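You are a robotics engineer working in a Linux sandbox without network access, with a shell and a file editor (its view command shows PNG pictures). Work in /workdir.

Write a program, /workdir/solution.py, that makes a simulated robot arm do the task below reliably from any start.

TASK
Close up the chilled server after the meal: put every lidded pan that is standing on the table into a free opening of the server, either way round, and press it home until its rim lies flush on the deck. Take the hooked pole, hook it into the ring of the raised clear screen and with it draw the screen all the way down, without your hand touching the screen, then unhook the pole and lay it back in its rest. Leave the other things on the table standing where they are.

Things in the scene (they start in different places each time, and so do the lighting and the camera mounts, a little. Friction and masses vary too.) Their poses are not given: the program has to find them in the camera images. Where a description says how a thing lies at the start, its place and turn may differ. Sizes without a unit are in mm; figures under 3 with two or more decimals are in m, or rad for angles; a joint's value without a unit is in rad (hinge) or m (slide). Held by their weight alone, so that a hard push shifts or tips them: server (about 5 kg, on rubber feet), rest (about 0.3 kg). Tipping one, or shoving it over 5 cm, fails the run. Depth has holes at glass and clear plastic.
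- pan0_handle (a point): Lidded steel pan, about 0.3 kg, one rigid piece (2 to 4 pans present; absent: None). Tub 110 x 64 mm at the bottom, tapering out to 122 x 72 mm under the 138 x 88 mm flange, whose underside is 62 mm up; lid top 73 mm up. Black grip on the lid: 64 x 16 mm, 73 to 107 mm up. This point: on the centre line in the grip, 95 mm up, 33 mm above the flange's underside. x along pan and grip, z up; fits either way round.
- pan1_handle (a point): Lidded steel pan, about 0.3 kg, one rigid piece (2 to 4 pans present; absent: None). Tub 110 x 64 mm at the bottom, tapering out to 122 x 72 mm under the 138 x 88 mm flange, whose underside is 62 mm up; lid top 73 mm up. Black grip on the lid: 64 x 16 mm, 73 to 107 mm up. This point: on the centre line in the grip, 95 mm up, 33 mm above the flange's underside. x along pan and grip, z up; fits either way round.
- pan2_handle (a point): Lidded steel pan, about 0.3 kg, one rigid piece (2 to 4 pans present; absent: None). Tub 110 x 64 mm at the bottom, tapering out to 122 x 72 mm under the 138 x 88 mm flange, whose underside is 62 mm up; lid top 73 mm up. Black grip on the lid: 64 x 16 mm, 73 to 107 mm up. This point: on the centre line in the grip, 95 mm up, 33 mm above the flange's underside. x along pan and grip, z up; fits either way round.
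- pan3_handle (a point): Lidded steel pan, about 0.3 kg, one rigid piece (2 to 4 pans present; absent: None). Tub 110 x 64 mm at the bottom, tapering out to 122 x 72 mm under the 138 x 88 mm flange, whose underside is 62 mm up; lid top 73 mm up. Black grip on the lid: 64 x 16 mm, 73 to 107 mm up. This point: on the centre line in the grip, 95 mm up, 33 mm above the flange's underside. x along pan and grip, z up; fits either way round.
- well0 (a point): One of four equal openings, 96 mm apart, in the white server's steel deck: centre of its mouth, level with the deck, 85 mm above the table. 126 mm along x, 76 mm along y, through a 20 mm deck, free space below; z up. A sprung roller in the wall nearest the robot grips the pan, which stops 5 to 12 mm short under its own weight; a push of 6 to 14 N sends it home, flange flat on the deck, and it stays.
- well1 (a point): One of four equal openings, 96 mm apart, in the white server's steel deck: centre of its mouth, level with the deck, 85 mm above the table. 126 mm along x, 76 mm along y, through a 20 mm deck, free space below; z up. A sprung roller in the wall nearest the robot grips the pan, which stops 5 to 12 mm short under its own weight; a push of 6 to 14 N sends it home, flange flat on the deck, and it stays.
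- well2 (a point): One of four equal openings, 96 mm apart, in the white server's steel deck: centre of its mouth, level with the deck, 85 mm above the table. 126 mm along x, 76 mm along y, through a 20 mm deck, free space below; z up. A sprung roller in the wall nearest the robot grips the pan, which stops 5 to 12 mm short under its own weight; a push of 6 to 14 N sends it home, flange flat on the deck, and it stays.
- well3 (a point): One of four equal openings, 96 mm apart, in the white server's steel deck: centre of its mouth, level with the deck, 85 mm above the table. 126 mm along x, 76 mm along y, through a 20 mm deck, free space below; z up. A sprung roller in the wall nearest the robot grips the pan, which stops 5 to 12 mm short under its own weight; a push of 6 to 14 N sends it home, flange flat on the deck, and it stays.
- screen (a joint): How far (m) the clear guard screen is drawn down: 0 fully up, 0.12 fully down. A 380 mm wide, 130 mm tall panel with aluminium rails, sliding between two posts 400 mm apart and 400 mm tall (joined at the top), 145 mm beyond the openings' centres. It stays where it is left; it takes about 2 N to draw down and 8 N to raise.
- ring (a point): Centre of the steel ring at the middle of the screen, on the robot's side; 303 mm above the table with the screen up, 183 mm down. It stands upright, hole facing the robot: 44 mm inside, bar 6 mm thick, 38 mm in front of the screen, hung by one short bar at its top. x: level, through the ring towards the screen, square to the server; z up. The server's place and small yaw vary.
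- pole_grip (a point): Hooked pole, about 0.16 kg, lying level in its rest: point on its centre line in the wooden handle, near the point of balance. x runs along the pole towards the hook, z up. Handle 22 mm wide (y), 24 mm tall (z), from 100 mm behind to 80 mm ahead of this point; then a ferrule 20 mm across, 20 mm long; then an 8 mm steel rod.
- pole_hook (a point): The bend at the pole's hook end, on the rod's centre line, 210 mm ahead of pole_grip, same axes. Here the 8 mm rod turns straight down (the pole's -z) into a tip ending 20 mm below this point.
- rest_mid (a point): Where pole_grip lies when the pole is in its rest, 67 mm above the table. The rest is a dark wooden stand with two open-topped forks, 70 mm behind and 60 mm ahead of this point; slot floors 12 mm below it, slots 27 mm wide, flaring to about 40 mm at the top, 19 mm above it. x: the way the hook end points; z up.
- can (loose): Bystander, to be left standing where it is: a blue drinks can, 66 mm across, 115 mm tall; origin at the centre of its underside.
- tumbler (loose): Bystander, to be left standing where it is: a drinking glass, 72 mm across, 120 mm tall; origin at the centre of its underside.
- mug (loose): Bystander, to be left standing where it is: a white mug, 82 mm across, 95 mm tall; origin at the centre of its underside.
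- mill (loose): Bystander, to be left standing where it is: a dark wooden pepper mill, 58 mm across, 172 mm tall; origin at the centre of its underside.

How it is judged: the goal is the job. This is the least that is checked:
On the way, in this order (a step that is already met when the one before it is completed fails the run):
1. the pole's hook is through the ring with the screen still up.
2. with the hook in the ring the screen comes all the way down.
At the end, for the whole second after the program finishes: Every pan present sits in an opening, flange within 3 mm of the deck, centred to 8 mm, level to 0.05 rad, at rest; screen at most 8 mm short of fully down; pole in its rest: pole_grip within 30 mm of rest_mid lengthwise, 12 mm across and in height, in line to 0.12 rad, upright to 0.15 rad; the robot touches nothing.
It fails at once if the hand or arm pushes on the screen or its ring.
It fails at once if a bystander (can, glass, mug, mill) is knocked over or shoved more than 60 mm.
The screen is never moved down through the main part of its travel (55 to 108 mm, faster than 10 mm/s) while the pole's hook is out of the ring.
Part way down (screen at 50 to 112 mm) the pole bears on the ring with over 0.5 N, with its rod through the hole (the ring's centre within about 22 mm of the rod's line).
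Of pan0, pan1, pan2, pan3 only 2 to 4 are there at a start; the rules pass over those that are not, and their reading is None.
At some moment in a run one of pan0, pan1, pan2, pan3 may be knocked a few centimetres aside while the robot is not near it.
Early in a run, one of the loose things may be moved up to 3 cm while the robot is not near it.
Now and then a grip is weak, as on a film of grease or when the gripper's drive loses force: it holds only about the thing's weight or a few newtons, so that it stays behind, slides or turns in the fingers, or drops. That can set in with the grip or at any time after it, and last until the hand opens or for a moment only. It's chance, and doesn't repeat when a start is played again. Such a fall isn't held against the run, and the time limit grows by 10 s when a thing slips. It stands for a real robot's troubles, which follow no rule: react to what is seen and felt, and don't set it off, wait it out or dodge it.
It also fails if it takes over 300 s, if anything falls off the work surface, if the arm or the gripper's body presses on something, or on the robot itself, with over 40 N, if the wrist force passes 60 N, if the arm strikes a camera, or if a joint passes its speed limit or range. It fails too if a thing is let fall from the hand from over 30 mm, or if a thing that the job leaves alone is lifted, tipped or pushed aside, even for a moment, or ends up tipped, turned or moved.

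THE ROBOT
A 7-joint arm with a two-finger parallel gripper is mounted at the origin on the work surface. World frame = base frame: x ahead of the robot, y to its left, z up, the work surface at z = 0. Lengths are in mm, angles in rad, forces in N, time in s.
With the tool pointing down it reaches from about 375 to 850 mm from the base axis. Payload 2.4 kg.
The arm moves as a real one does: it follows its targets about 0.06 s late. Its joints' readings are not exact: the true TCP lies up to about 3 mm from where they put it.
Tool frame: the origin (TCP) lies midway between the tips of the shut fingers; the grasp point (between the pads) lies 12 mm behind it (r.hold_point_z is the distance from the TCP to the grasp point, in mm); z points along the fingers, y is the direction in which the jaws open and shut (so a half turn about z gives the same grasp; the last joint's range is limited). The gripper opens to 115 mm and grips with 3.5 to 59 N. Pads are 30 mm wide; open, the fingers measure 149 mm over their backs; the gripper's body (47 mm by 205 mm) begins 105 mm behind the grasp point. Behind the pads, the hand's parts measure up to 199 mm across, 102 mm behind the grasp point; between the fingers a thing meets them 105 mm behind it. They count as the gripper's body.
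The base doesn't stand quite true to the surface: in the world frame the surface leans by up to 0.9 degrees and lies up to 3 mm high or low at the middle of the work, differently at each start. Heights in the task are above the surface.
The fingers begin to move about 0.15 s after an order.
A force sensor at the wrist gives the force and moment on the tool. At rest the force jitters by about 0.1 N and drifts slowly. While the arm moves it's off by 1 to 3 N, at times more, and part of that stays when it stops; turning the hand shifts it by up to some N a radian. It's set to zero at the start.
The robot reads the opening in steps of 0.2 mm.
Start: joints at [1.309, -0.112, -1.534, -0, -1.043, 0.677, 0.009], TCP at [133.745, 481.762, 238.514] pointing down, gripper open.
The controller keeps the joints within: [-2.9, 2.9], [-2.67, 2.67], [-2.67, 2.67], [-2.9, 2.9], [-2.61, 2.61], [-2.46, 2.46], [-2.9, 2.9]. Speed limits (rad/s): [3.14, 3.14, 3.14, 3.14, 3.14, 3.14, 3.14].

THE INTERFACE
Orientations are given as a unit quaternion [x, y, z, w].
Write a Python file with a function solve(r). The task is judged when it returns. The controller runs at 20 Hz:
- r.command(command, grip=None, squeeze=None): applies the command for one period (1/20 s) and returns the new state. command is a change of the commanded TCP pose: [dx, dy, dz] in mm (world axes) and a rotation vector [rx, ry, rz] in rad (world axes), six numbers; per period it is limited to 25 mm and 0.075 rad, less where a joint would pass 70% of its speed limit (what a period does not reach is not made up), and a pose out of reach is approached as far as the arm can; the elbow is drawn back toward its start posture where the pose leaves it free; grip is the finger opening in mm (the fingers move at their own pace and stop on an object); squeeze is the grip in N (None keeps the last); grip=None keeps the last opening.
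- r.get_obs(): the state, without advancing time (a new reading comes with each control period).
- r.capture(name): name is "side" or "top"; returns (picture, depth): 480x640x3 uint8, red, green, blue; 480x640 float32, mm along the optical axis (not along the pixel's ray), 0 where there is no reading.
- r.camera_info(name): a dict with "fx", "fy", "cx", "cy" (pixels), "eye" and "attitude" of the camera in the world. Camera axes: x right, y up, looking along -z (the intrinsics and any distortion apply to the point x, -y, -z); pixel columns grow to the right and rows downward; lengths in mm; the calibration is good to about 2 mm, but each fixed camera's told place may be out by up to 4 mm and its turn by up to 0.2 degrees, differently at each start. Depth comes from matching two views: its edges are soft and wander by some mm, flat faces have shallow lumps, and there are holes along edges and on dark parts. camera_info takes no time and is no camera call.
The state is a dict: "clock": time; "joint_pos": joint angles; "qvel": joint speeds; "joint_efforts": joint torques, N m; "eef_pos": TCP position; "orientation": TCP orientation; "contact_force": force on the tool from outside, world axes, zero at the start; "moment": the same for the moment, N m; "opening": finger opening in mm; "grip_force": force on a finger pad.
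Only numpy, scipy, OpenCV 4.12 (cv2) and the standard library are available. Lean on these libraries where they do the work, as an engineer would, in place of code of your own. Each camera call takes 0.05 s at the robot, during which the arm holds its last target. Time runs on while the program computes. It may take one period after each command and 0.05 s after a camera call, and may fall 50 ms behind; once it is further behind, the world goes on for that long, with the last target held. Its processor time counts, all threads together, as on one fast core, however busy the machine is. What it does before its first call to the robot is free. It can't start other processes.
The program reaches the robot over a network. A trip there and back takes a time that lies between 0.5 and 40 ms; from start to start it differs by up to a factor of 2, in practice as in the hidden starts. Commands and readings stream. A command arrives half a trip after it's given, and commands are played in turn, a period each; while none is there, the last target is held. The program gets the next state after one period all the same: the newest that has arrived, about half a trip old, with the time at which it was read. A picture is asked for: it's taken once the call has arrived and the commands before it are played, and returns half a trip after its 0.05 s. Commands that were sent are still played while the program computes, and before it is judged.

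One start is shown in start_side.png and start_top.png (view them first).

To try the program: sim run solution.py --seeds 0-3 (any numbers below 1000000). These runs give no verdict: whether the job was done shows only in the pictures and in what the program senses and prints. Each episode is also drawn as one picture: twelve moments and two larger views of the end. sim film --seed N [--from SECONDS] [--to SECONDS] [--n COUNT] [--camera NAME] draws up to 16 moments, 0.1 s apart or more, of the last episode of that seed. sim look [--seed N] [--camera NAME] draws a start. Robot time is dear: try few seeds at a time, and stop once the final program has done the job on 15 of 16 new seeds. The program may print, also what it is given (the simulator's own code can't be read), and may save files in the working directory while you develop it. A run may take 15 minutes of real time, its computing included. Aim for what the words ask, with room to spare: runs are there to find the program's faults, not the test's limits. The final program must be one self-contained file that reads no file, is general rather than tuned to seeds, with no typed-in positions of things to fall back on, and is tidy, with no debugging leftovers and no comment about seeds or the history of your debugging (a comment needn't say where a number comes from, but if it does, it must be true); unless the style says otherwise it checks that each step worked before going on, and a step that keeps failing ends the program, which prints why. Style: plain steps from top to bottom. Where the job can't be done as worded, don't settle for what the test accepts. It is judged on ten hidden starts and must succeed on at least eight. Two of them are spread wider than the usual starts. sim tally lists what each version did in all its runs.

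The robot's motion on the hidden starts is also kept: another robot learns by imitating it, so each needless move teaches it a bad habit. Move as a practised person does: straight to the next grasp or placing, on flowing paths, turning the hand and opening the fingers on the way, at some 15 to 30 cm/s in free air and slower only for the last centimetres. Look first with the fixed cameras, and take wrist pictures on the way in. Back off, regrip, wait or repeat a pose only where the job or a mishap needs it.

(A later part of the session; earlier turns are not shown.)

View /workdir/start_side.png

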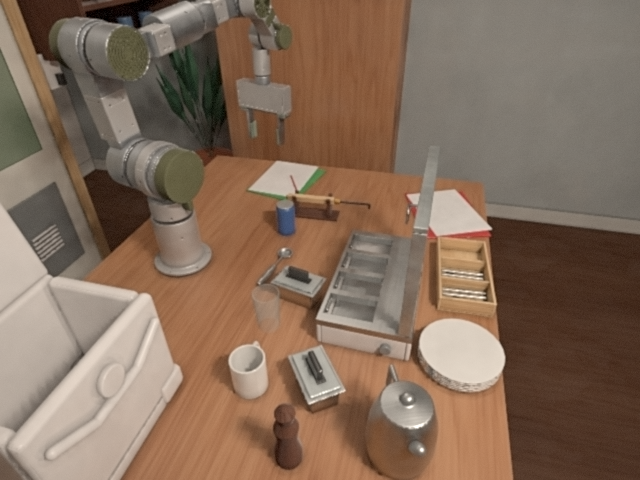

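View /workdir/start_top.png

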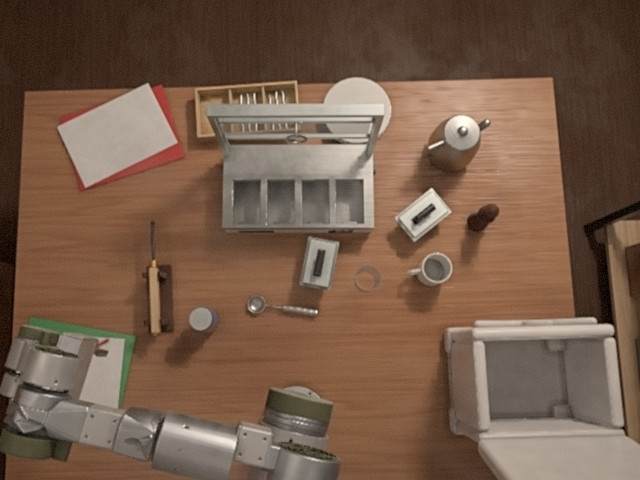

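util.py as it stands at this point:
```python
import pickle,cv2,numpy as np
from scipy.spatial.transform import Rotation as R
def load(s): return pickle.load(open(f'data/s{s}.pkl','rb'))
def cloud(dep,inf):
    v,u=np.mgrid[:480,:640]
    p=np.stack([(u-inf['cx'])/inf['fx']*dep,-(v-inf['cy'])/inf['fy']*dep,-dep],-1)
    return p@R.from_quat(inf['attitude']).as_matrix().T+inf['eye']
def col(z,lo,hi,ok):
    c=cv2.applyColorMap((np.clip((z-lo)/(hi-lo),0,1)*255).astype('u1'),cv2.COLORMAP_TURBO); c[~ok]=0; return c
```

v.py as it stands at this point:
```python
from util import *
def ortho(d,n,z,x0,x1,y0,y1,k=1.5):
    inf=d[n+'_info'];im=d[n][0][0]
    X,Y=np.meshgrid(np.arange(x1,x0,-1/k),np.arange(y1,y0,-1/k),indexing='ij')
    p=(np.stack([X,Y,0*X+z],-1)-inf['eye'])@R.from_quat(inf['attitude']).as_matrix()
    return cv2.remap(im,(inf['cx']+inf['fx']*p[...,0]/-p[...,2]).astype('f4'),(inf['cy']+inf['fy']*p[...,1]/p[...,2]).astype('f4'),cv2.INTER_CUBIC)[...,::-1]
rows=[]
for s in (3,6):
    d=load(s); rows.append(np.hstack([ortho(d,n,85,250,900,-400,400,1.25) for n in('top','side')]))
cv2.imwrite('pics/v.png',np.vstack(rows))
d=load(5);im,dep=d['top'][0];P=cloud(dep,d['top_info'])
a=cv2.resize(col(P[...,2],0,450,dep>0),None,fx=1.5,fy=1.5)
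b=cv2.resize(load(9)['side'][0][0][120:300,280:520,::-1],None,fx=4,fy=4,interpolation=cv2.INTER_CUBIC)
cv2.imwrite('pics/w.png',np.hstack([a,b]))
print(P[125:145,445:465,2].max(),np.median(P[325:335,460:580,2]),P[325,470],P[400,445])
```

```bash
cd /workdir; cat > probe_body.py <<'E'

import pickle
def solve(r):
    log=[];pics={}
    top=Camera(r,'top');side=Camera(r,'side')
    def snap(n): pics[n]=dict(top=[r.capture('top')],side=[r.capture('side')],obs=r.get_obs(),top_info=r.camera_info('top'),side_info=r.camera_info('side'))
    snap('start')
    srv=top.fit(find_server(top)[0],SERVER)[0];pans=[p[0] for p in find_pans(top)]
    off=(side.fit(srv,SERVER,15)[0]-srv)[:3]/2
    plane=(top.plane+side.plane)/2*[1,1,.4];L=lean_of(plane)
    W=lambda p:L@(p+off-MID)+MID+[0,0,plane[2]]
    O=lambda y:Rotation.from_matrix(L@turn(y)@np.diag([-1,1,-1]))
    o=r.get_obs();st=dict(p=o['eef_pos'].copy(),q=Rotation.from_quat(o['orientation']),o=o)
    def step(p,q,tag,**k):
        o=r.command(np.r_[p-st['p'],(q*st['q'].inv()).as_rotvec()],**k);st.update(p=p,q=q,o=o);log.append(dict(o,cp=p,cq=q.as_quat(),tag=tag));return o
    def go(p,q,T,tag,stop=None,**k):
        p0,q0=st['p'],st['q'];rv=(q*q0.inv()).as_rotvec();n=int(T*20)
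        for i in range(1,n+1):
            t=i/n;s=t if stop else t*t*(3-2*t)
            o=step(p0+(p-p0)*s,Rotation.from_rotvec(rv*s)*q0,tag,**k)
            if stop and stop(o):break
    def hold(n,tag,**k):
        for i in range(n):step(st['p'],st['q'],tag,**k)
    def fix(p,q):
        hold(6,'hold');go(st['p']+p-st['o']['eef_pos'],q*Rotation.from_quat(st['o']['orientation']).inv()*st['q'],.3,'fix');hold(5,'hold')
    pan=max(pans,key=lambda p:p[1]);yaw=(pan[3]+np.pi/2)%np.pi-np.pi/2
    go(W(np.array([400,300,240.])),O(.5),1.6,'go',grip=60)
    p=W(pan[:3]+[0,0,150]);go(p,O(yaw),2,'go');fix(p,O(yaw));snap('hover')
    go(st['p']-L[:,2]*67,st['q'],.8,'down');hold(4,'hold');hold(16,'close',grip=0,squeeze=40);snap('grasp')
    go(st['p']+[0,0,150],st['q'],1,'lift');hold(6,'hold');snap('lift')
    p=W(place(srv,[0,WELL_Y[1],DECK+83+15]));go(p+[0,0,50],O(srv[3]),1.6,'carry');go(p,O(srv[3]),.6,'carry');fix(p,O(srv[3]));snap('well')
    f0=st['o']['contact_force'][2]
    go(st['p']-L[:,2]*60,st['q'],2,'in',stop=lambda o:o['contact_force'][2]-f0>8)
    go(st['p']-L[:,2]*24,st['q'],2.4,'press',stop=lambda o:o['contact_force'][2]-f0>22);hold(6,'hold');snap('in')
    hold(12,'open',grip=50);go(st['p']+[0,0,70],st['q'],.7,'up');snap('up')
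    pole=top.fit(find_pole(top)[0],POLE,12)[0]
    p=W(pole[:3]+[0,0,170]);go(p,O(pole[3]),2,'go');fix(p,O(pole[3]));snap('polehover')
    go(st['p']-L[:,2]*118,st['q'],1,'down');hold(4,'hold');hold(16,'close',grip=0,squeeze=59);snap('polegrasp')
    go(st['p']+[0,0,150],st['q'],1,'lift');hold(6,'hold');snap('polelift')
    p=W(place(srv,[107-210-30,0,303+6-15]));go(p,O(srv[3]),2.4,'go');fix(p,O(srv[3]));snap('ring')
    f0=st['o']['contact_force']
    go(st['p']+L@turn(srv[3])[:,0]*48,st['q'],1.2,'hook',stop=lambda o:np.linalg.norm(o['contact_force']-f0)>5);hold(4,'hold');snap('hooked')
    go(st['p']-L[:,2]*150,st['q'],4,'draw',stop=lambda o:o['contact_force'][2]-f0[2]>6);hold(8,'hold');snap('drawn')
    pickle.dump((log,pics),open('/workdir/data/probe.pkl','wb'))
E
cat perc.py probe_body.py > probe.py; sim run probe.py --seeds 0; cat > pl.py <<'E'
from util import *
np.set_printoptions(precision=2,suppress=True,linewidth=200,sign=' ')
log,pics=pickle.load(open('data/probe.pkl','rb'))
for i,l in enumerate(log):
  if i%(1 if l['tag'] in('press','close') else 3)==0:
    print('%5.2f %-6s'%(l['clock'],l['tag']),'z%6.1f'%l['eef_pos'][2],(l['eef_pos']-l['cp']).round(1),(1e3*(R.from_quat(l['orientation'])*R.from_quat(l['cq']).inv()).as_rotvec()).round(0),l['contact_force'].round(1),l['moment'],'%.1f %.0f'%(l['opening'],l['grip_force']))
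N=['hover','lift','well','up','polelift','ring','hooked','drawn']
ims=[np.hstack([pics[n][c][0][0][...,::-1] for c in('top','side')]) for n in N]
cv2.imwrite('pics/v.png',np.vstack(ims[:4]));cv2.imwrite('pics/w.png',np.vstack(ims[4:]))
E
python3 pl.py | sed 's/  */ /g'
```

View /workdir/pics/v.png

View /workdir/pics/w.png

```text
seed 0: ran (35.28 s, 0.22 s of it while the program computed)
  peaks (forces smoothed over 0.04 s; joint_speed as a share of its limit): {'wrist_N': 3.66, 'joint_speed': 0.47}
seed 0 drawn, picture: /workdir/pics/film_15_0.png
1 run
 0.41 go z 235.4 [-0.8 0.5 -0. ] [-0. 0. 2.] [-0.3 -0.1 0. ] [ 0. 0.01 -0.01] 115.4 0
 0.56 go z 236.9 [-7.1 6.5 1.1] [ 2. -0. 22.] [-1.5 0.8 -1. ] [ 0.01 0.1 0. ] 113.8 0
 0.71 go z 240.3 [-10.1 10.3 3.8] [ 8. -3. 33.] [-1.5 0.1 0.2] [ 0.03 0.05 0. ] 97.9 0
 0.86 go z 241.4 [-12.5 11.8 3.9] [ 7. -4. 41.] [ 0.1 -0.7 -0.1] [ 0.01 0.03 0. ] 79.4 0
 1.01 go z 242.8 [-13.9 12.9 4.1] [ 7. -6. 46.] [ 0.4 0.6 -0.4] [-0. 0.03 0. ] 62.4 0
 1.16 go z 244.2 [-14.1 13.1 4.3] [ 6. -8. 48.] [ 0.5 0.2 -0.1] [-0.01 0.01 0.01] 60.1 0
 1.31 go z 245.1 [-13.3 12.1 4. ] [ 4. -9. 47.] [-0.6 0.8 -0.2] [ 0.03 -0.05 0. ] 60.0 0
 1.46 go z 245.5 [-13.2 8.5 3.2] [ 1. -9. 42.] [ 0.7 -0.6 -0.6] [-0.05 -0.02 0. ] 60.0 0
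 1.61 go z 246.6 [-10.4 6.9 3.3] [ 2. -11. 34.] [ 0.9 0.5 0.6] [-0.06 -0.04 -0. ] 60.0 0
 1.76 go z 247.2 [-6.7 4.1 3.2] [ 1. -11. 22.] [ 0.9 -0.4 -0.6] [-0.07 -0.04 -0. ] 60.0 0
 1.91 go z 247.6 [-1.8 1.4 3.2] [ 1. -10. 8.] [ 1.5 -1. 0.1] [-0.08 -0.07 -0. ] 60.0 0
 2.06 go z 247.3 [ 0.9 2.1 3.6] [ 2. -8. -8.] [ 0.9 -0.1 -0.3] [-0.03 -0.04 -0.02] 60.0 0
 2.21 go z 246.4 [ 1.1 7.1 6. ] [ 3. -7. -16.] [-0.2 0. 0.5] [-0. -0. 0.01] 60.0 0
 2.36 go z 241.3 [ 1.7 10.2 6.6] [ 4. -8. -26.] [ 0.3 0.3 -0.1] [-0.01 -0. -0. ] 60.0 0
 2.51 go z 234.7 [ 1.4 12. 7.5] [ 4. -7. -34.] [-0.1 -0.4 -0.5] [-0.02 -0. 0.01] 60.0 0
 2.66 go z 226.5 [ 1.4 13.3 8.3] [ 5. -7. -40.] [ 0.6 0.1 0. ] [-0.02 0. -0. ] 60.0 0
 2.81 go z 217.1 [ 1.4 14.1 8.8] [ 6. -7. -44.] [ 0.6 0.1 -0.2] [-0.02 0. 0. ] 60.0 0
 2.96 go z 207.0 [ 1.5 14.3 9.1] [ 6. -7. -45.] [ 0.1 0.2 0.4] [-0.03 0. 0. ] 60.0 0
 3.11 go z 196.7 [ 1.7 14. 9.1] [ 7. -6. -45.] [ 0.9 0.9 -0.1] [-0.03 0.01 0. ] 60.0 0
 3.26 go z 186.6 [ 1.8 13.1 8.9] [ 7. -6. -43.] [ 0.6 0.2 0.2] [-0.03 0.01 0. ] 60.0 0
 3.41 go z 177.1 [ 1.7 11.6 8.4] [ 7. -5. -39.] [-0.7 -0.3 0.3] [-0.04 0.02 0. ] 60.0 0
 3.56 go z 168.6 [ 0.9 9.5 7.5] [ 7. -2. -32.] [ 0.3 -0.9 -0.4] [-0.05 0.01 0. ] 60.0 0
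 3.71 go z 161.9 [ 0. 6.9 6.4] [ 7. 1. -24.] [-0.4 -0.6 -0.2] [-0.06 0.02 0. ] 60.0 0
 3.86 go z 158.1 [ 0.7 4.1 6. ] [ 7. -1. -13.] [-0.2 -0.2 -0.1] [-0.06 0.01 0.01] 60.0 0
 4.01 hold z 156.2 [ 1.5 1.3 4.8] [ 7. -2. -2.] [-0.2 0.2 -0.1] [-0.06 0.01 0.01] 60.0 0
 4.16 hold z 155.4 [ 1.3 1.6 3.9] [ 8. -2. -0.] [-0.3 -0.2 -0. ] [-0.04 0.02 -0. ] 60.0 0
 4.31 fix z 154.9 [ 1.2 1.7 3.6] [ 9. -2. -0.] [-0.2 0.2 -0.2] [-0.04 0.02 0. ] 60.0 0
 4.46 fix z 153.5 [ 1.7 2.7 4.7] [14. -3. -1.] [ 0. 0.4 0. ] [-0.01 0.01 -0. ] 60.0 0
 4.61 hold z 151.4 [ 1. 1. 3.4] [10. -2. -3.] [-0.5 0.2 -0.1] [-0.03 0.02 0. ] 60.0 0
 4.76 hold z 151.5 [ 1.3 1.1 3.5] [ 9. -3. -2.] [-0.3 0.2 -0. ] [-0.02 0.01 0. ] 60.0 0
 5.05 down z 151.4 [ 1.4 1.5 6.3] [ 8. -4. -0.] [-0.9 0.1 0.4] [-0.01 0.07 0. ] 60.0 0
 5.20 down z 143.2 [ 2.4 1.5 10.7] [ 8. -6. -0.] [-0.2 -0.5 0.1] [-0.02 0.02 0. ] 60.0 0
 5.35 down z 125.3 [ 1.1 1.4 10.8] [ 8. -2. -0.] [-0.1 0.2 0.7] [-0.01 0.02 -0. ] 60.0 0
 5.50 down z 106.1 [ 0.6 1.3 9.6] [ 8. -1. -0.] [-0.8 -0.3 -0.1] [-0.01 0.01 0. ] 60.0 0
 5.65 down z 90.4 [ 0.4 1.3 6.5] [ 8. -0. -0.] [-0.7 0.2 -0. ] [-0.01 0.02 -0.01] 60.0 0
 5.80 hold z 83.1 [ 0.2 1.3 2.2] [ 8. 0. -0.] [-0.4 0.2 -0.7] [-0.01 0.03 -0.01] 60.0 0
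 5.95 hold z 83.5 [ 1. 1.4 2.5] [ 8. -2. -0.] [ 0.3 0.1 0.1] [-0.02 -0.01 -0. ] 60.0 0
 6.00 close z 83.2 [ 0.5 1.4 2.3] [ 8. -1. -0.] [-0.6 0.2 -0.2] [-0.02 0.08 0. ] 60.0 0
 6.05 close z 83.5 [ 1. 1.4 2.5] [ 8. -2. -0.] [-0.2 0.2 0.2] [-0.01 -0. -0. ] 60.0 0
 6.10 close z 83.7 [ 1.2 1.4 2.7] [ 8. -2. -0.] [-0.1 0.4 0.4] [-0.02 -0. 0. ] 60.0 0
 6.15 close z 83.4 [ 0.8 1.4 2.4] [ 8. -1. -0.] [-0.3 0.2 -0.1] [-0.02 0.02 -0. ] 58.6 0
 6.20 close z 83.3 [ 0.7 1.4 2.4] [ 8. -1. -0.] [-0.5 0.2 -0.1] [-0.02 0.04 0. ] 54.2 0
 6.25 close z 83.6 [ 1.1 1.4 2.6] [ 8. -2. -0.] [-0.3 0.2 0.2] [-0.02 -0.01 0. ] 48.5 0
 6.30 close z 83.5 [ 1. 1.4 2.6] [ 8. -2. -0.] [-0.4 0. 0.1] [-0.01 0.01 0. ] 42.5 0
 6.35 close z 83.3 [ 0.7 1.4 2.4] [ 8. -1. -0.] [-0.5 0.2 -0.1] [-0.02 0.04 0. ] 36.4 0
 6.40 close z 83.4 [ 0.8 1.4 2.4] [ 8. -1. -0.] [-0.4 0.1 -0.2] [-0.01 0.02 0.01] 30.3 0
 6.45 close z 83.6 [ 1. 1.4 2.6] [ 8. -2. -0.] [-0.2 0.3 0.1] [-0.02 0. 0. ] 24.0 0
 6.50 close z 83.5 [ 0.9 1.4 2.5] [ 8. -1. -0.] [-0.4 0.3 -0. ] [-0.01 0.02 0.01] 17.9 0
 6.55 close z 83.5 [ 0.9 1.4 2.5] [ 8. -2. -0.] [-0.4 -0.1 -1.4] [-0.01 -0. -0. ] 15.9 40
 6.60 close z 83.4 [ 0.9 1.4 2.5] [ 8. -2. -1.] [-0.4 0.1 -0.3] [-0.03 -0.02 0. ] 15.9 40
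 6.65 close z 83.4 [ 0.9 1.4 2.5] [ 8. -1. -0.] [-0.6 0.2 0.1] [-0.04 -0.05 -0.01] 15.9 40
 6.70 close z 83.4 [ 0.9 1.4 2.5] [ 8. -1. -1.] [-0.4 0.2 -0. ] [-0.03 -0.03 0. ] 15.9 40
 6.75 close z 83.5 [ 1. 1.4 2.5] [ 8. -2. -0.] [-0.1 0.3 -0.6] [-0.02 -0.08 -0.01] 15.9 16
 6.98 lift z 83.5 [ 1. 1.4 -1.7] [ 8. -2. -1.] [-0.4 0.3 -0.7] [-0.02 -0.08 -0.01] 15.9 13
 7.13 lift z 94.4 [ -0.1 1.3 -10. ] [ 8. 1. -0.] [-1. 0.3 -1.5] [-0.04 -0.06 0. ] 15.9 13
 7.28 lift z 123.2 [ 1.4 1.5 -10.6] [ 8. -3. -0.] [ 0. 0. -0.7] [-0.02 -0. -0. ] 4.7 0
 7.43 lift z 157.0 [ 2.3 1.7 -10.2] [ 9. -6. -0.] [-0.6 0.7 -0.1] [-0.02 0.03 0. ] 0.5 0
 7.58 lift z 190.6 [ 2.6 1.7 -8. ] [ 9. -7. 0.] [ 0.4 0.2 -0.2] [-0.02 0.02 0.01] 0.5 0
 7.73 lift z 218.7 [ 3. 1.7 -3.2] [ 9. -9. 0.] [-0.6 0.8 0.7] [-0.02 0.02 0.01] 0.5 0
 7.88 lift z 234.4 [ 2.7 1.6 3.5] [ 9. -8. 0.] [-0.2 0.3 1.2] [-0.02 0.02 0. ] 0.5 0
 8.03 hold z 235.2 [ 1.4 1.6 4.2] [ 8. -5. 0.] [-0.7 0. -0.7] [-0.02 0.06 -0. ] 0.5 0
 8.18 hold z 235.6 [ 1.7 1.5 4.6] [ 8. -5. -0.] [-0.4 0.2 -0. ] [-0.01 0.03 0. ] 0.5 0
 8.47 carry z 234.8 [-2.5 0.6 3.7] [ 8. -3. 23.] [-0.4 -0.1 0.7] [-0.03 -0. 0.01] 0.5 0
 8.62 carry z 232.9 [-8. -0.6 1.5] [ 7. 3. 49.] [-0.5 -0.9 -0.5] [-0.03 0.04 -0. ] 0.5 0
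 8.78 carry z 233.1 [-9.9 -1.2 1.4] [ 6. 2. 69.] [ 1. -0.1 -0. ] [-0.02 0.03 0.01] 0.5 0
 8.93 carry z 233.2 [-11.3 -1.6 1. ] [ 5. 1. 83.] [-0.8 -0.3 0.6] [-0.03 0.01 0.01] 0.5 0
 9.07 carry z 233.3 [-12.1 -1.7 0.6] [ 4. 1. 90.] [ 0. -0.7 0.5] [-0.04 -0.01 0. ] 0.5 0
 9.22 carry z 233.3 [-12.2 -1.5 0.1] [ 2. 1. 91.] [ 0.1 -0.5 -0.9] [-0.04 -0.02 0.01] 0.5 0
 9.38 carry z 233.3 [-11.6 -1.1 -0.4] [ 1. 1. 86.] [ 0.6 -0.6 0.3] [-0.04 -0.03 0. ] 0.5 0
 9.53 carry z 233.3 [-10.2 -0.9 -0.9] [-1. 2. 73.] [ 0.9 -0.5 -0.3] [-0.05 -0.05 0. ] 0.5 0
 9.68 carry z 233.2 [-8.2 -0.5 -1.3] [-2. 2. 55.] [ 1.6 -1.5 0.6] [-0.05 -0.06 0.01] 0.5 0
 9.82 carry z 233.1 [-5.4 0.1 -1.6] [-3. 3. 29.] [ 1.6 -0.9 -0.2] [-0.05 -0.07 0. ] 0.5 0
 9.97 carry z 233.1 [-2.2 0.8 -0.7] [-3. 3. 1.] [ 0.6 -1. -0.3] [-0.07 -0.05 0.01] 0.5 0
10.12 carry z 232.8 [ 1. 1.2 11. ] [-3. -6. -1.] [ 1.2 -0.8 1.3] [-0.07 -0.05 0.01] 0.5 0
10.28 carry z 215.0 [ 0.2 1.3 11.4] [-2. -5. -1.] [-0. -1.6 -0.4] [-0.08 0.02 0.01] 0.5 0
10.43 carry z 197.5 [ 0.7 1.4 9. ] [-2. -8. -1.] [ 1.3 -1. -0.1] [-0.07 -0.03 0.01] 0.5 0
10.57 hold z 186.7 [-0.3 1.3 2. ] [-3. -4. -1.] [ 0.6 -1.3 -0.7] [-0.07 -0. 0.01] 0.5 0
10.72 hold z 187.7 [ 1.2 1.5 3. ] [-2. -8. -1.] [ 1.3 -1.2 0.6] [-0.06 -0.06 0.01] 0.5 0
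10.88 fix z 187.5 [ 1.1 1.5 2.9] [-2. -8. -1.] [ 1. -1.2 0.4] [-0.06 -0.04 0.01] 0.5 0
11.03 fix z 186.5 [ 1.1 2.4 3.3] [ -4. -11. 1.] [ 1. -1.2 0.2] [-0.06 -0.02 0.02] 0.5 0
11.18 hold z 183.9 [ 0.6 2.4 1.2] [-5. -8. 3.] [ 0.5 -1.1 -0.7] [-0.06 -0.01 0.01] 0.5 0
11.32 hold z 185.2 [ 1.8 2.3 2.5] [ -4. -10. 2.] [ 0.7 -1.1 0.1] [-0.05 -0.03 0.01] 0.5 0
11.62 in z 185.5 [ 1.7 1.5 5.9] [-2. -9. -0.] [ 0.7 -1.1 -0.1] [-0.07 -0.02 0.01] 0.5 0
11.77 in z 183.5 [ 1.9 1.4 8.4] [ -2. -10. -0.] [ 0.8 -1.5 0.5] [-0.07 -0.03 0.01] 0.5 0
11.92 in z 176.6 [ 1. 1.3 6. ] [-2. -7. -0.] [ 1.3 -1.2 0.2] [-0.07 -0.02 0.02] 0.5 0
12.07 in z 171.5 [ 1.1 1.3 5.4] [-2. -8. -0.] [ 1.1 -1.3 -0. ] [-0.08 -0.03 0.01] 0.5 0
12.22 in z 166.8 [ 1.1 1.2 5.1] [-2. -8. -1.] [ 0.8 -1.2 0.1] [-0.07 -0.03 0.01] 0.5 0
12.37 in z 162.2 [ 1.1 1.2 5. ] [-2. -8. -1.] [ 1. -0.9 -0.1] [-0.07 -0.02 0.01] 0.5 0
12.52 in z 157.6 [ 1.2 1.1 5. ] [-2. -8. -1.] [ 1. -0.8 -0.1] [-0.07 -0.03 0.01] 0.5 0
12.67 in z 153.1 [ 1.2 1.1 4.9] [-2. -8. -1.] [ 0.6 -1.3 0. ] [-0.07 -0.03 0.01] 0.5 0
12.82 in z 148.6 [ 1.2 1. 4.9] [-2. -8. -1.] [ 0.8 -1.2 -0.1] [-0.06 -0.03 0.02] 0.5 0
12.97 in z 144.1 [ 1.2 1. 4.9] [-2. -8. -1.] [ 1.1 -1.3 0.5] [-0.08 -0.03 0.02] 0.5 0
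13.12 in z 139.6 [ 1.2 0.9 4.9] [-2. -8. -1.] [ 0.8 -0.9 0.2] [-0.07 -0.03 0.01] 0.5 0
13.27 in z 135.1 [ 1.2 0.8 4.9] [-2. -8. -1.] [ 0.6 -0.9 -0. ] [-0.08 -0.02 0.02] 0.5 0
13.42 in z 130.6 [ 1.2 0.8 4.9] [-2. -8. -1.] [ 0.9 -0.8 0.2] [-0.06 -0.02 0.01] 0.5 0
13.57 press z 126.1 [ 1.2 0.7 3.9] [-2. -8. -1.] [ 0.8 -1. -0.1] [-0.07 -0.04 0.01] 0.5 0
13.62 press z 124.8 [ 0.9 0.7 3.2] [-2. -7. -1.] [ 0.9 -1. -0.5] [-0.07 -0.03 0.01] 0.5 0
13.67 press z 124.2 [ 0.6 0.6 3.1] [-2. -7. -1.] [ 0.8 -1.2 -0.3] [-0.08 0.01 0.02] 0.5 0
13.72 press z 124.2 [ 1.1 0.7 3.5] [-2. -8. -1.] [ 0.8 -1.1 -0. ] [-0.06 -0.02 0.01] 0.5 0
13.77 press z 124.1 [ 1.5 0.8 3.9] [-2. -9. -1.] [ 1.1 -1.1 0.4] [-0.06 -0.04 0.01] 0.5 0
13.82 press z 123.7 [ 1.6 0.8 4. ] [-2. -9. -1.] [ 1.1 -1.3 0.1] [-0.07 -0.03 0.01] 0.5 0
13.87 press z 123.1 [ 1.4 0.7 4. ] [-2. -9. -2.] [ 0.7 -1.1 0.3] [-0.07 -0.03 0.02] 0.5 0
13.92 press z 122.5 [ 1.3 0.8 3.8] [-2. -8. -2.] [ 0.6 -1.1 0. ] [-0.06 -0.02 0.01] 0.5 0
13.97 press z 121.9 [ 1.2 1. 3.8] [-2. -8. -1.] [ 0.5 -1.2 0.4] [-0.07 -0.02 0.01] 0.5 0
14.02 press z 121.4 [ 1.2 1.2 3.7] [-2. -8. -1.] [ 0.7 -1. 0.2] [-0.06 -0.03 0.01] 0.5 0
14.07 press z 120.9 [ 1.2 1.3 3.7] [-2. -8. -1.] [ 0.9 -0.8 0.2] [-0.07 -0.03 0.01] 0.5 0
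14.12 press z 120.4 [ 1.2 1.4 3.7] [-2. -8. -1.] [ 1. -1.2 0.2] [-0.07 -0.03 0.01] 0.5 0
14.17 press z 119.9 [ 1.2 1.4 3.7] [-2. -8. -1.] [ 0.8 -0.8 0.3] [-0.07 -0.02 0.01] 0.5 0
14.22 press z 119.4 [ 1.1 1.5 3.7] [-2. -8. -0.] [ 0.9 -1.2 0.1] [-0.07 -0.02 0.01] 0.5 0
14.27 press z 118.9 [ 1.1 1.5 3.7] [-2. -8. -0.] [ 0.7 -1.4 0.2] [-0.07 -0.02 0.01] 0.5 0
14.32 press z 118.4 [ 1.1 1.5 3.7] [-2. -8. -0.] [ 0.7 -1. 0.3] [-0.07 -0.02 0.01] 0.5 0
14.37 press z 117.9 [ 1.1 1.6 3.7] [-2. -8. -0.] [ 0.8 -1.1 0.1] [-0.07 -0.02 0.01] 0.5 0
14.42 press z 117.4 [ 1.1 1.6 3.7] [-2. -8. -0.] [ 1. -1. 0.2] [-0.08 -0.03 0.02] 0.5 0
14.47 press z 116.9 [ 1.1 1.6 3.7] [-2. -8. -0.] [ 1. -1.2 0.2] [-0.08 -0.03 0.01] 0.5 0
14.52 press z 116.4 [ 1.1 1.6 3.7] [-2. -8. -0.] [ 0.9 -1. 0.2] [-0.08 -0.03 0.01] 0.5 0
14.57 press z 115.9 [ 1.1 1.6 3.7] [-2. -8. -0.] [ 0.9 -1.3 0.3] [-0.08 -0.01 0.02] 0.5 0
14.62 press z 115.4 [ 1.1 1.6 3.7] [-2. -8. -0.] [ 0.9 -1.3 0.1] [-0.07 -0.03 0.01] 0.5 0
14.67 press z 114.9 [ 1.1 1.5 3.7] [-2. -8. -0.] [ 0.9 -1.2 0.1] [-0.07 -0.03 0.01] 0.5 0
14.72 press z 114.4 [ 1.1 1.5 3.7] [-2. -8. -0.] [ 0.9 -1.3 0.1] [-0.06 -0.02 0.01] 0.5 0
14.77 press z 113.9 [ 1.1 1.5 3.7] [-2. -8. -0.] [ 1. -1. 0.2] [-0.07 -0.03 0.02] 0.5 0
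14.82 press z 113.3 [ 1.1 1.5 3.7] [-2. -8. -0.] [ 0.8 -1.1 0.2] [-0.07 -0.03 0.01] 0.5 0
14.87 press z 112.8 [ 1.1 1.5 3.7] [-2. -8. -0.] [ 0.8 -1.1 -0.1] [-0.08 -0.03 0.01] 0.5 0
14.92 press z 112.4 [ 1.1 1.5 3.7] [-2. -8. -0.] [ 1. -1.4 -0.1] [-0.07 -0.02 0.01] 0.5 0
14.97 press z 111.9 [ 1.1 1.5 3.7] [-2. -8. -0.] [ 0.8 -1.1 0.2] [-0.07 -0.03 0.01] 0.5 0
15.02 press z 111.4 [ 1.1 1.5 3.7] [-2. -8. -0.] [ 0.7 -1.3 -0.1] [-0.07 -0.03 0.01] 0.5 0
15.07 press z 110.8 [ 1.1 1.5 3.7] [-2. -8. -0.] [ 0.8 -1. 0.2] [-0.07 -0.02 0.01] 0.5 0
15.12 press z 110.3 [ 1.1 1.5 3.7] [-2. -8. -0.] [ 0.9 -1.1 0.2] [-0.07 -0.02 0.01] 0.5 0
15.17 press z 109.9 [ 1.1 1.5 3.7] [-2. -8. -0.] [ 0.6 -1. 0.2] [-0.07 -0.02 0.01] 0.5 0
15.22 press z 109.4 [ 1.1 1.5 3.7] [-2. -8. -0.] [ 0.9 -1.2 0.1] [-0.08 -0.02 0.01] 0.5 0
15.27 press z 108.8 [ 1.1 1.5 3.7] [-2. -8. -0.] [ 0.9 -1.2 0.2] [-0.07 -0.02 0.02] 0.5 0
15.32 press z 108.3 [ 1.1 1.5 3.7] [-2. -8. -0.] [ 0.9 -1.3 0.1] [-0.07 -0.03 0.02] 0.5 0
15.37 press z 107.9 [ 1.1 1.5 3.7] [-2. -8. -0.] [ 0.9 -1.2 -0. ] [-0.07 -0.02 0.02] 0.5 0
15.42 press z 107.4 [ 1.1 1.5 3.7] [-2. -8. -0.] [ 0.6 -1.3 0.2] [-0.07 -0.02 0.01] 0.5 0
15.47 press z 106.9 [ 1.1 1.5 3.7] [-2. -8. -0.] [ 0.9 -1.2 0. ] [-0.07 -0.03 0.01] 0.5 0
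15.52 press z 106.3 [ 1.1 1.5 3.7] [-2. -8. -0.] [ 0.6 -1.3 0.1] [-0.08 -0.02 0.01] 0.5 0
15.57 press z 105.9 [ 1.1 1.5 3.7] [-2. -8. -0.] [ 1. -1.3 0.1] [-0.07 -0.02 0.01] 0.5 0
15.62 press z 105.4 [ 1.1 1.5 3.7] [-2. -8. -0.] [ 1.3 -1.3 0.3] [-0.07 -0.03 0.02] 0.5 0
15.67 press z 104.8 [ 1.1 1.5 3.7] [-2. -8. -0.] [ 1.2 -1.1 -0.1] [-0.07 -0.03 0.02] 0.5 0
15.72 press z 104.4 [ 1.1 1.5 3.7] [-2. -8. -0.] [ 1.2 -1. 0.2] [-0.07 -0.03 0.01] 0.5 0
15.77 press z 103.9 [ 1.1 1.5 3.7] [-2. -8. -0.] [ 1.1 -1.2 0.2] [-0.06 -0.03 0.01] 0.5 0
15.82 press z 103.4 [ 1.1 1.5 3.7] [-2. -8. -0.] [ 1. -1.1 0.2] [-0.07 -0.03 0.02] 0.5 0
15.87 press z 102.9 [ 1.1 1.5 3.7] [-2. -8. -0.] [ 0.9 -0.9 0.1] [-0.06 -0.02 0.01] 0.5 0
15.92 press z 102.4 [ 1.1 1.5 3.7] [-2. -8. -0.] [ 1. -1. -0.] [-0.07 -0.02 0.01] 0.5 0
15.97 hold z 101.9 [ 1.1 1.5 3.2] [-2. -8. -0.] [ 1. -0.9 -0.1] [-0.06 -0.04 0.02] 0.5 0
16.12 hold z 101.6 [ 1.1 1.5 3. ] [-2. -8. -0.] [ 1.1 -1. 0.2] [-0.06 -0.04 0.02] 0.5 0
16.41 open z 101.5 [ 1. 1.5 2.9] [-2. -8. -0.] [ 0.7 -1.2 0.3] [-0.06 -0.01 0.01] 0.5 0
16.56 open z 101.6 [ 1.1 1.5 3. ] [-2. -8. -0.] [ 0.9 -1.1 0.1] [-0.06 -0.04 0.01] 1.8 0
16.71 open z 101.5 [ 1. 1.5 2.9] [-2. -8. -0.] [ 1. -0.9 0.1] [-0.07 -0.03 0.02] 17.9 0
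16.86 open z 101.5 [ 1. 1.5 2.9] [-2. -8. -0.] [ 0.9 -1.1 0. ] [-0.07 -0.02 0.01] 36.4 0
17.01 up z 101.6 [ 1.2 1.5 1.9] [-2. -8. -0.] [ 1. -1.2 0.1] [-0.06 -0.04 0.02] 49.1 0
17.16 up z 102.6 [ 0.2 1.5 -10. ] [-2. -5. -0.] [ 1.4 -0.5 -1.2] [-0.05 -0.1 0.01] 50.0 0
17.31 up z 123.3 [ 0.3 1.5 -10.3] [-2. -5. 0.] [ 0.3 -1. -0.4] [-0.05 -0.04 0.01] 50.0 0
17.46 up z 149.9 [ 2.3 1.8 -4.8] [ -1. -11. 0.] [ 0.9 -0.9 -0.2] [-0.07 -0.02 0.01] 50.0 0
17.61 up z 168.1 [ 2.3 1.8 0.4] [ -1. -11. 0.] [ 1. -0.5 0.4] [-0.07 -0.02 0.01] 50.0 0
17.96 go z 172.8 [ 3.1 0.3 4.1] [ -2. -10. -2.] [ 1.1 -1.1 0.6] [-0.09 -0.04 0.02] 50.0 0
18.11 go z 173.2 [ 5. -2.5 4.3] [-2. -7. -6.] [ 1.2 -1.4 0.2] [-0.1 -0.07 0.01] 50.0 0
18.26 go z 172.9 [ 6.4 -4.1 3.7] [-2. -7. -8.] [ 1.1 -1.7 -0.2] [-0.09 -0.05 0.01] 50.0 0
18.41 go z 173.2 [ 7.8 -5.2 3.5] [ -1. -7. -10.] [ 0.9 -1.3 0.5] [-0.09 -0.05 0.02] 50.0 0
18.56 go z 173.7 [ 8.9 -6.5 3.5] [ -1. -8. -11.] [ 0.1 -1.2 1.1] [-0.08 -0.04 0.01] 50.0 0
18.71 go z 174.3 [ 9.5 -7.1 3.4] [ -1. -8. -12.] [ 1.4 -0.8 0.3] [-0.08 -0.03 0. ] 50.0 0
18.86 go z 175.1 [ 9.8 -7.4 3.7] [ -0. -9. -12.] [ 1.1 0.1 -0.2] [-0.07 -0.03 0.01] 50.0 0
19.01 go z 176.0 [ 9.6 -7.2 3.9] [ 0. -9. -12.] [ 0.7 -1.6 -0.6] [-0.05 -0.02 0.01] 50.0 0
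19.16 go z 176.7 [ 9.1 -6.6 4.1] [ 1. -9. -11.] [ 0. -1.1 0.5] [-0.06 -0.01 0.01] 50.0 0
19.31 go z 177.4 [ 8. -5.5 4.2] [ 1. -9. -10.] [ 0.1 -1.1 -0. ] [-0.04 0. 0.01] 50.0 0
19.46 go z 178.0 [ 6.6 -4. 4.3] [ 2. -10. -7.] [ 0.3 -0.5 -0.1] [-0.04 -0. 0.01] 50.0 0
19.61 go z 178.0 [ 5.1 -2.4 4. ] [ 1. -9. -5.] [ 1. -0.1 -0.5] [-0.03 0. 0.01] 50.0 0
19.76 go z 177.6 [ 3. -0.5 3.4] [ 1. -8. -3.] [ 0.4 -0.6 0. ] [-0.03 0.01 0.01] 50.0 0
19.91 hold z 177.5 [ 0.9 1.6 3.2] [ 0. -8. 0.] [ 0.6 -0.5 0. ] [-0.02 0.02 0.02] 50.0 0
20.06 hold z 177.4 [ 1.1 1.4 3.2] [-0. -9. -0.] [ 0.9 -0.6 0. ] [-0.03 -0.01 0.01] 50.0 0
20.21 fix z 177.4 [ 1.2 1.5 3.4] [-0. -9. -0.] [ 0.8 -0.5 0. ] [-0.04 -0. 0.01] 50.0 0
20.36 fix z 177.1 [ 1.8 2.2 5.1] [ -1. -14. 1.] [ 0.6 -0.7 0.1] [-0.04 -0. 0.01] 50.0 0
20.51 hold z 176.2 [ 1.6 2. 5. ] [ 1. -14. 2.] [ 0.9 -0.8 -0. ] [-0.05 -0.02 0.01] 50.0 0
20.66 hold z 175.3 [ 1.4 1.9 4.2] [ 1. -11. 1.] [ 1.1 -0.7 -0.1] [-0.04 -0.03 0.02] 50.0 0
20.95 down z 174.1 [ 1.3 1.4 6.3] [ 0. -9. -0.] [ 1.1 -0.5 0.6] [-0.03 -0.05 0.01] 50.0 0
21.10 down z 164.3 [ 0.6 0.7 11.6] [-1. -7. -0.] [ 1.4 -0.6 0.9] [-0.04 -0.03 0.01] 50.0 0
21.25 down z 142.8 [ 0.6 0.7 13.2] [-1. -7. -1.] [ 1.7 -0.7 0.5] [-0.05 -0.02 0.01] 50.0 0
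21.40 down z 116.8 [ 0.8 0.5 13.5] [-1. -7. -1.] [ 1. 0.1 -0.1] [-0.04 -0.04 0.01] 50.0 0
21.55 down z 90.6 [ 0.9 0.2 12. ] [-1. -7. -2.] [-0.1 -0.1 0.1] [-0.05 -0.03 0.02] 50.0 0
21.70 down z 68.9 [ 1. -0. 8.6] [-1. -6. -2.] [ 0.5 -1. -0.4] [-0.05 -0.03 0.01] 50.0 0
21.85 down z 56.5 [ 1. -0.1 3.3] [-1. -6. -3.] [ 1.4 -0.8 -0.1] [-0.05 -0.03 0.01] 50.0 0
22.00 hold z 56.0 [ 1.8 0.9 2.9] [ 0. -9. -2.] [ 1. -0.3 0.9] [-0.02 -0.06 0.01] 50.0 0
22.10 close z 55.4 [ 0.9 0.7 2.2] [-1. -7. -1.] [ 0.3 -1.2 -0.1] [-0.09 0.02 0.01] 50.0 0
22.15 close z 55.6 [ 1.3 1.1 2.5] [-0. -8. -1.] [ 0.8 -0.6 -0.3] [-0.04 -0.03 0.02] 50.0 0
22.20 close z 55.9 [ 1.5 1.3 2.8] [ 0. -9. -1.] [ 1.2 -0.6 0.4] [-0.04 -0.05 0.01] 50.0 0
22.25 close z 55.7 [ 1.2 1.2 2.5] [-0. -8. -1.] [ 0.7 -0.8 -0. ] [-0.05 -0.03 0. ] 48.7 0
22.30 close z 55.4 [ 0.8 1.1 2.3] [-1. -7. -1.] [ 0.6 -0.8 -0.3] [-0.08 -0.01 0.01] 44.1 0
22.35 close z 55.7 [ 1.1 1.5 2.5] [ 0. -8. -0.] [ 0.9 -0.3 0. ] [-0.05 -0.03 0.01] 38.6 0
22.40 close z 55.8 [ 1.2 1.6 2.7] [ 0. -8. -0.] [ 1. -0.4 0.3] [-0.04 -0.05 0.01] 32.6 0
22.45 close z 55.6 [ 0.9 1.3 2.4] [-0. -8. -0.] [ 1. -1.3 0.1] [-0.14 -0.04 0.03] 26.5 0
22.50 close z 55.5 [ 0.8 1.1 2.4] [-1. -7. -2.] [ 0.7 -1.6 -0.6] [-0.17 -0.02 -0.25] 21.7 59
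22.55 close z 55.5 [ 0.9 1.5 2.4] [-0. -8. 0.] [ 1.1 -0.4 -1.4] [-0.03 -0.05 0.01] 21.7 59
22.60 close z 55.5 [ 0.8 1.4 2.4] [-0. -7. 0.] [ 0.6 -0.6 -0.9] [-0.03 0. 0.02] 21.7 59
22.65 close z 55.5 [ 0.9 1.3 2.4] [-0. -7. 0.] [ 0.9 -1. -0.7] [-0.11 -0.02 0.01] 21.7 59
22.70 close z 55.5 [ 0.9 1.3 2.4] [-0. -7. 0.] [ 1. -1. -1.3] [-0.11 -0.04 -0.01] 21.9 33
22.75 close z 55.5 [ 0.9 1.4 2.4] [-0. -7. 0.] [ 0.9 -0.8 -1.1] [-0.09 -0.01 0.03] 21.9 15
22.80 close z 55.5 [ 0.9 1.4 2.4] [-0. -7. 0.] [ 0.8 -1. -1. ] [-0.12 0.01 0.02] 21.9 13
22.85 close z 55.5 [ 0.9 1.4 2.4] [-0. -8. 0.] [ 0.9 -1. -0.9] [-0.14 0.02 0.03] 21.9 13
23.04 lift z 55.6 [ 1. 1.4 1.4] [-0. -8. 0.] [ 1. -1.1 -1.4] [-0.14 -0.03 0.04] 21.9 13
23.19 lift z 59.9 [-0.3 0.7 -8.8] [-1. -6. -0.] [ 0.1 -0.5 -3.2] [-0.02 -0.03 0.01] 21.9 13
23.34 lift z 84.3 [ 0.3 1. -11.1] [-0. -7. 0.] [ 1.4 -0.7 -2. ] [-0.13 -0.07 0.05] 21.7 59
23.49 lift z 117.7 [ 1.5 2. -10.5] [ 2. -10. -0.] [ 0.8 0.2 -1.7] [-0.06 -0.03 0.01] 21.7 59
23.64 lift z 151.8 [ 1.6 2.2 -9.1] [ 2. -10. -0.] [ 0.5 -0.2 -2. ] [-0.05 -0.01 0.01] 21.7 59
23.79 lift z 182.5 [ 1.9 2.4 -5.1] [ 3. -12. -0.] [ 1.5 -0.2 -0.6] [-0.05 -0.02 0.01] 21.7 59
23.94 lift z 202.7 [ 1.9 2.4 0.7] [ 3. -11. -0.] [ 1.7 -0.8 -0.5] [-0.05 -0.02 0. ] 21.7 59
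24.09 hold z 207.2 [ 1.5 2.1 4.1] [ 2. -10. -0.] [ 1.2 -0.5 -1.6] [-0.04 -0.07 0.01] 21.7 59
24.24 hold z 207.4 [ 1.5 2. 4.2] [ 2. -10. -0.] [ 1.7 -0.5 -1. ] [-0.03 -0.08 0.01] 21.7 59
24.53 go z 206.8 [ 0.6 2.9 3.2] [ 1. -8. 1.] [ 0.6 -1. -1.7] [-0.07 0. 0.01] 21.7 59
24.68 go z 207.5 [-0.6 7. 1.6] [ 1. -8. 7.] [ 0.2 0.3 -2. ] [ 0. 0.02 0.01] 21.7 59
24.83 go z 212.1 [-0. 8.6 2.1] [ 2. -9. 8.] [ 1.1 0.1 -1.8] [-0. -0.04 0.01] 21.7 59
24.98 go z 216.5 [-0.7 8.7 1.1] [ 1. -8. 8.] [ 0.5 -0.9 -1.6] [-0.04 -0.01 0.01] 21.7 59
25.13 go z 222.7 [-0.8 9.4 0.6] [ 1. -8. 8.] [ 0.7 -0.8 -1.7] [-0.04 -0.02 0.01] 21.7 59
25.28 go z 229.7 [-0.9 9.7 0. ] [ 0. -8. 9.] [ 1.1 -1.1 -1.2] [-0.04 -0.03 0.01] 21.7 59
25.43 go z 236.0 [-2.1 9.5 -1.9] [-2. -5. 10.] [ 0.6 -0.4 -1.8] [-0.04 -0.02 0.02] 21.7 59
25.58 go z 243.1 [-3.2 9.4 -3.3] [-3. -3. 10.] [ 1.7 -1.1 -2.3] [-0.05 -0.02 0.01] 21.7 59
25.73 go z 252.0 [-2.9 9.6 -3. ] [-3. -3. 10.] [-0.2 -0.4 -1.1] [-0.05 -0.02 0.01] 21.7 59
25.88 go z 260.7 [-2.9 9.3 -2.8] [-3. -4. 9.] [ 1. -0.8 -1.4] [-0.06 -0.02 0.01] 21.7 59
26.03 go z 269.0 [-2.8 8.8 -2.6] [-3. -4. 9.] [ 0.9 -1.6 -1.2] [-0.06 -0.03 0.01] 21.7 59
26.18 go z 277.0 [-2.3 8.1 -1.8] [-3. -4. 7.] [ 0.6 -1.3 -2.2] [-0.07 -0.01 0.01] 21.7 59
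26.33 go z 286.4 [-0.8 7.3 1.3] [ -2. -10. 6.] [ 1.4 -1.5 -1.3] [-0.08 -0.02 0.01] 21.7 59
26.48 go z 293.1 [ 0.1 6.1 2.9] [ -1. -12. 5.] [ 1.2 -1.1 -0.9] [-0.09 -0.03 0.02] 21.7 59
26.63 go z 296.0 [ 0.2 4.4 2.4] [-2. -9. 3.] [ 0.7 -0.8 -1.6] [-0.09 -0.02 0.01] 21.7 59
26.78 go z 298.1 [ 0.8 2.5 2.8] [-2. -8. 1.] [ 0.9 -1.6 -1.5] [-0.1 -0.02 0.02] 21.7 59
26.93 hold z 298.6 [ 1.1 1.4 3.1] [-2. -8. -0.] [ 1. -1. -1.6] [-0.07 -0.01 0.02] 21.7 59
27.08 hold z 298.6 [ 1.1 1.4 3.1] [-2. -8. -0.] [ 0.9 -1.1 -1.6] [-0.05 -0.01 0.02] 21.7 59
27.23 fix z 298.5 [ 1.3 1.8 3.9] [ -3. -10. 0.] [ 0.8 -0.8 -1.7] [-0.05 -0.01 0.02] 21.7 59
27.38 fix z 297.1 [ 1.9 1.1 4.6] [ -5. -12. -0.] [ 0.8 -1. -1.8] [-0.06 -0.01 0.02] 21.7 59
27.53 hold z 296.2 [ 2. 0.2 3.8] [ -5. -10. -1.] [ 1. -1.1 -1.4] [-0.08 -0.02 0.01] 21.7 59
27.68 hold z 296.1 [ 1.7 0.9 3.8] [-3. -9. -1.] [ 0.8 -1.1 -1.8] [-0.07 -0.02 0.01] 21.7 59
27.97 hook z 294.5 [-4.4 1.3 2.2] [-3. -3. 0.] [ 0.3 -1.4 -1.5] [-0.08 0.05 0.01] 21.7 59
28.12 hook z 293.4 [-3.3 1.4 1.1] [-3. -3. -0.] [ 0.8 -0.9 -1.5] [-0.06 -0.04 0.01] 21.7 59
28.27 hook z 294.6 [-2.2 1.5 2.3] [-3. -6. -0.] [ 0.4 -0.9 -1.8] [-0.07 -0.02 0.01] 21.7 59
28.42 hook z 294.9 [-1.7 1.6 2.7] [-2. -7. -0.] [ 0.3 -1.1 -1.1] [-0.07 -0.03 0.01] 21.7 59
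28.57 hook z 295.1 [-1.5 1.6 2.8] [-2. -7. -0.] [ 0.9 -1.3 -1.7] [-0.06 -0.02 0.02] 21.7 59
28.72 hook z 295.2 [-1.4 1.6 2.9] [-2. -7. -0.] [ 1. -0.7 -1.6] [-0.06 -0.03 0.02] 21.7 59
28.87 hook z 295.2 [-1.4 1.6 2.9] [-2. -8. -0.] [ 0.5 -1. -1.6] [-0.07 -0.01 0.01] 21.7 59
29.02 hook z 295.2 [-1.4 1.6 2.9] [-2. -8. -0.] [ 1.1 -0.9 -1.1] [-0.06 -0.02 0.01] 21.7 59
29.17 hold z 294.6 [ 1.2 1.3 2.3] [-2. -6. -1.] [ 0.5 -1.5 -2.2] [-0.08 0.07 0.01] 21.7 59
29.46 draw z 295.2 [ 1.5 1.4 6.7] [-2. -7. -0.] [ 0.6 -0.9 -1.1] [-0.07 -0.01 0.02] 21.7 59
29.61 draw z 288.7 [ 0.9 1.3 5.8] [-2. -5. -1.] [ 0.9 -0.3 -2.3] [-0.06 -0.05 0.01] 21.7 59
29.76 draw z 282.4 [ 0.8 1.3 5.2] [-2. -5. -1.] [ 0.9 -0.5 -1.1] [-0.06 -0.03 0.01] 21.7 59
29.91 draw z 277.1 [ 1. 1.2 5.5] [-2. -7. -1.] [ 1.1 -0.8 -1.9] [-0.06 -0.02 0.02] 21.7 59
30.06 draw z 271.4 [ 1. 1.2 5.4] [-2. -8. -1.] [ 0.9 -1.2 -1.3] [-0.07 -0.02 0.01] 21.7 59
30.21 draw z 265.8 [ 1.1 1.1 5.4] [-2. -8. -1.] [ 0.8 -1.4 -1.3] [-0.07 -0.02 0.01] 21.7 59
30.36 draw z 260.9 [ 2.2 1.3 6.2] [ -1. -11. -0.] [ 0.9 -0.8 0.2] [ 0.02 -0.34 0.12] 21.7 59
30.51 draw z 254.9 [ 2. 1.2 5.8] [ -1. -10. -1.] [ 1.2 -0.6 0.1] [ 0.01 -0.42 0.11] 21.7 59
30.66 draw z 249.1 [ 1.5 1.1 5.6] [-1. -9. -1.] [ 1.2 -0.7 0.4] [ 0.02 -0.42 0.12] 21.7 59
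30.81 draw z 243.5 [ 1.4 1. 5.7] [-1. -9. -1.] [ 1.1 -0.5 0.4] [ 0.02 -0.42 0.12] 21.7 59
30.96 draw z 238.0 [ 1.2 1.3 5.8] [-2. -9. -1.] [ 0.9 -1.1 0.8] [-0.05 -0.39 0.05] 21.7 59
31.11 draw z 232.6 [ 1.1 1.5 6. ] [-1. -9. -1.] [ 0.9 -1.1 0.2] [-0.06 -0.36 0.04] 21.7 59
31.26 draw z 227.3 [ 1.1 1.7 6.3] [-1. -9. -0.] [ 1. -0.5 -0.1] [-0.07 -0.34 0.04] 21.7 59
31.41 draw z 222.1 [ 1.2 1.7 6.7] [ -1. -10. -0.] [ 0.8 -0.9 0.5] [-0.06 -0.31 0.04] 21.7 59
31.56 draw z 216.2 [ 1.3 1.8 6.4] [ -1. -10. -0.] [ 0.8 -0.8 0.4] [-0.03 -0.33 0.07] 21.7 59
31.71 draw z 209.9 [ 1.3 1.8 5.7] [-1. -9. -0.] [ 0.7 -0.6 0.1] [-0.02 -0.38 0.07] 21.7 59
31.86 draw z 204.0 [ 1.3 1.6 5.5] [-2. -9. 0.] [ 1.1 -0.3 0.4] [ 0.03 -0.4 0.12] 21.7 59
32.01 draw z 198.3 [ 1.3 1.6 5.5] [-2. -9. 0.] [ 0.9 -0.1 0.5] [ 0.06 -0.42 0.14] 21.7 59
32.16 draw z 192.7 [ 1.2 1.5 5.4] [-2. -8. -0.] [ 1.1 -0.3 0.7] [ 0.05 -0.42 0.14] 21.7 59
32.31 draw z 187.0 [ 1.2 1.4 5.4] [-2. -8. -0.] [ 1.7 -0.7 -0.3] [ 0.06 -0.41 0.14] 21.7 59
32.46 draw z 181.4 [ 1.2 1.4 5.4] [-2. -8. -0.] [ 1. -0.2 0.6] [ 0.06 -0.42 0.13] 21.7 59
32.61 draw z 175.8 [ 1.2 1.4 5.4] [-2. -8. -0.] [ 1.2 -0.8 0.5] [ 0.04 -0.42 0.13] 21.7 59
32.76 draw z 170.1 [ 1.2 1.4 5.4] [-2. -8. -0.] [ 1.3 -0.5 0.9] [ 0.04 -0.43 0.13] 21.7 59
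32.91 draw z 164.5 [ 1.2 1.4 5.4] [-2. -8. -0.] [ 1.1 -0.6 0.6] [ 0.02 -0.47 0.11] 21.7 59
33.06 draw z 160.0 [ 2.6 1.5 6.5] [ -2. -12. -0.] [ 0.3 -0.3 3.8] [ 0.02 -0.79 0.14] 21.7 59
33.21 draw z 153.8 [ 2.2 1.5 5.9] [ -2. -11. -0.] [ 1.6 0.1 3.4] [ 0.04 -0.93 0.16] 21.7 59
33.36 draw z 147.9 [ 2. 1.5 5.7] [ -2. -10. -0.] [ 1.7 -0.4 3.7] [ 0.05 -1.03 0.17] 21.7 59
33.51 hold z 144.4 [ 0.6 1.4 2.2] [-2. -7. -0.] [ 0.2 0.1 2.8] [ 0.07 -0.76 0.19] 21.7 59
33.66 hold z 144.5 [ 0.6 1.4 2.2] [-2. -7. -0.] [ 0.2 -0.1 2.6] [ 0.07 -0.71 0.19] 21.7 59
```

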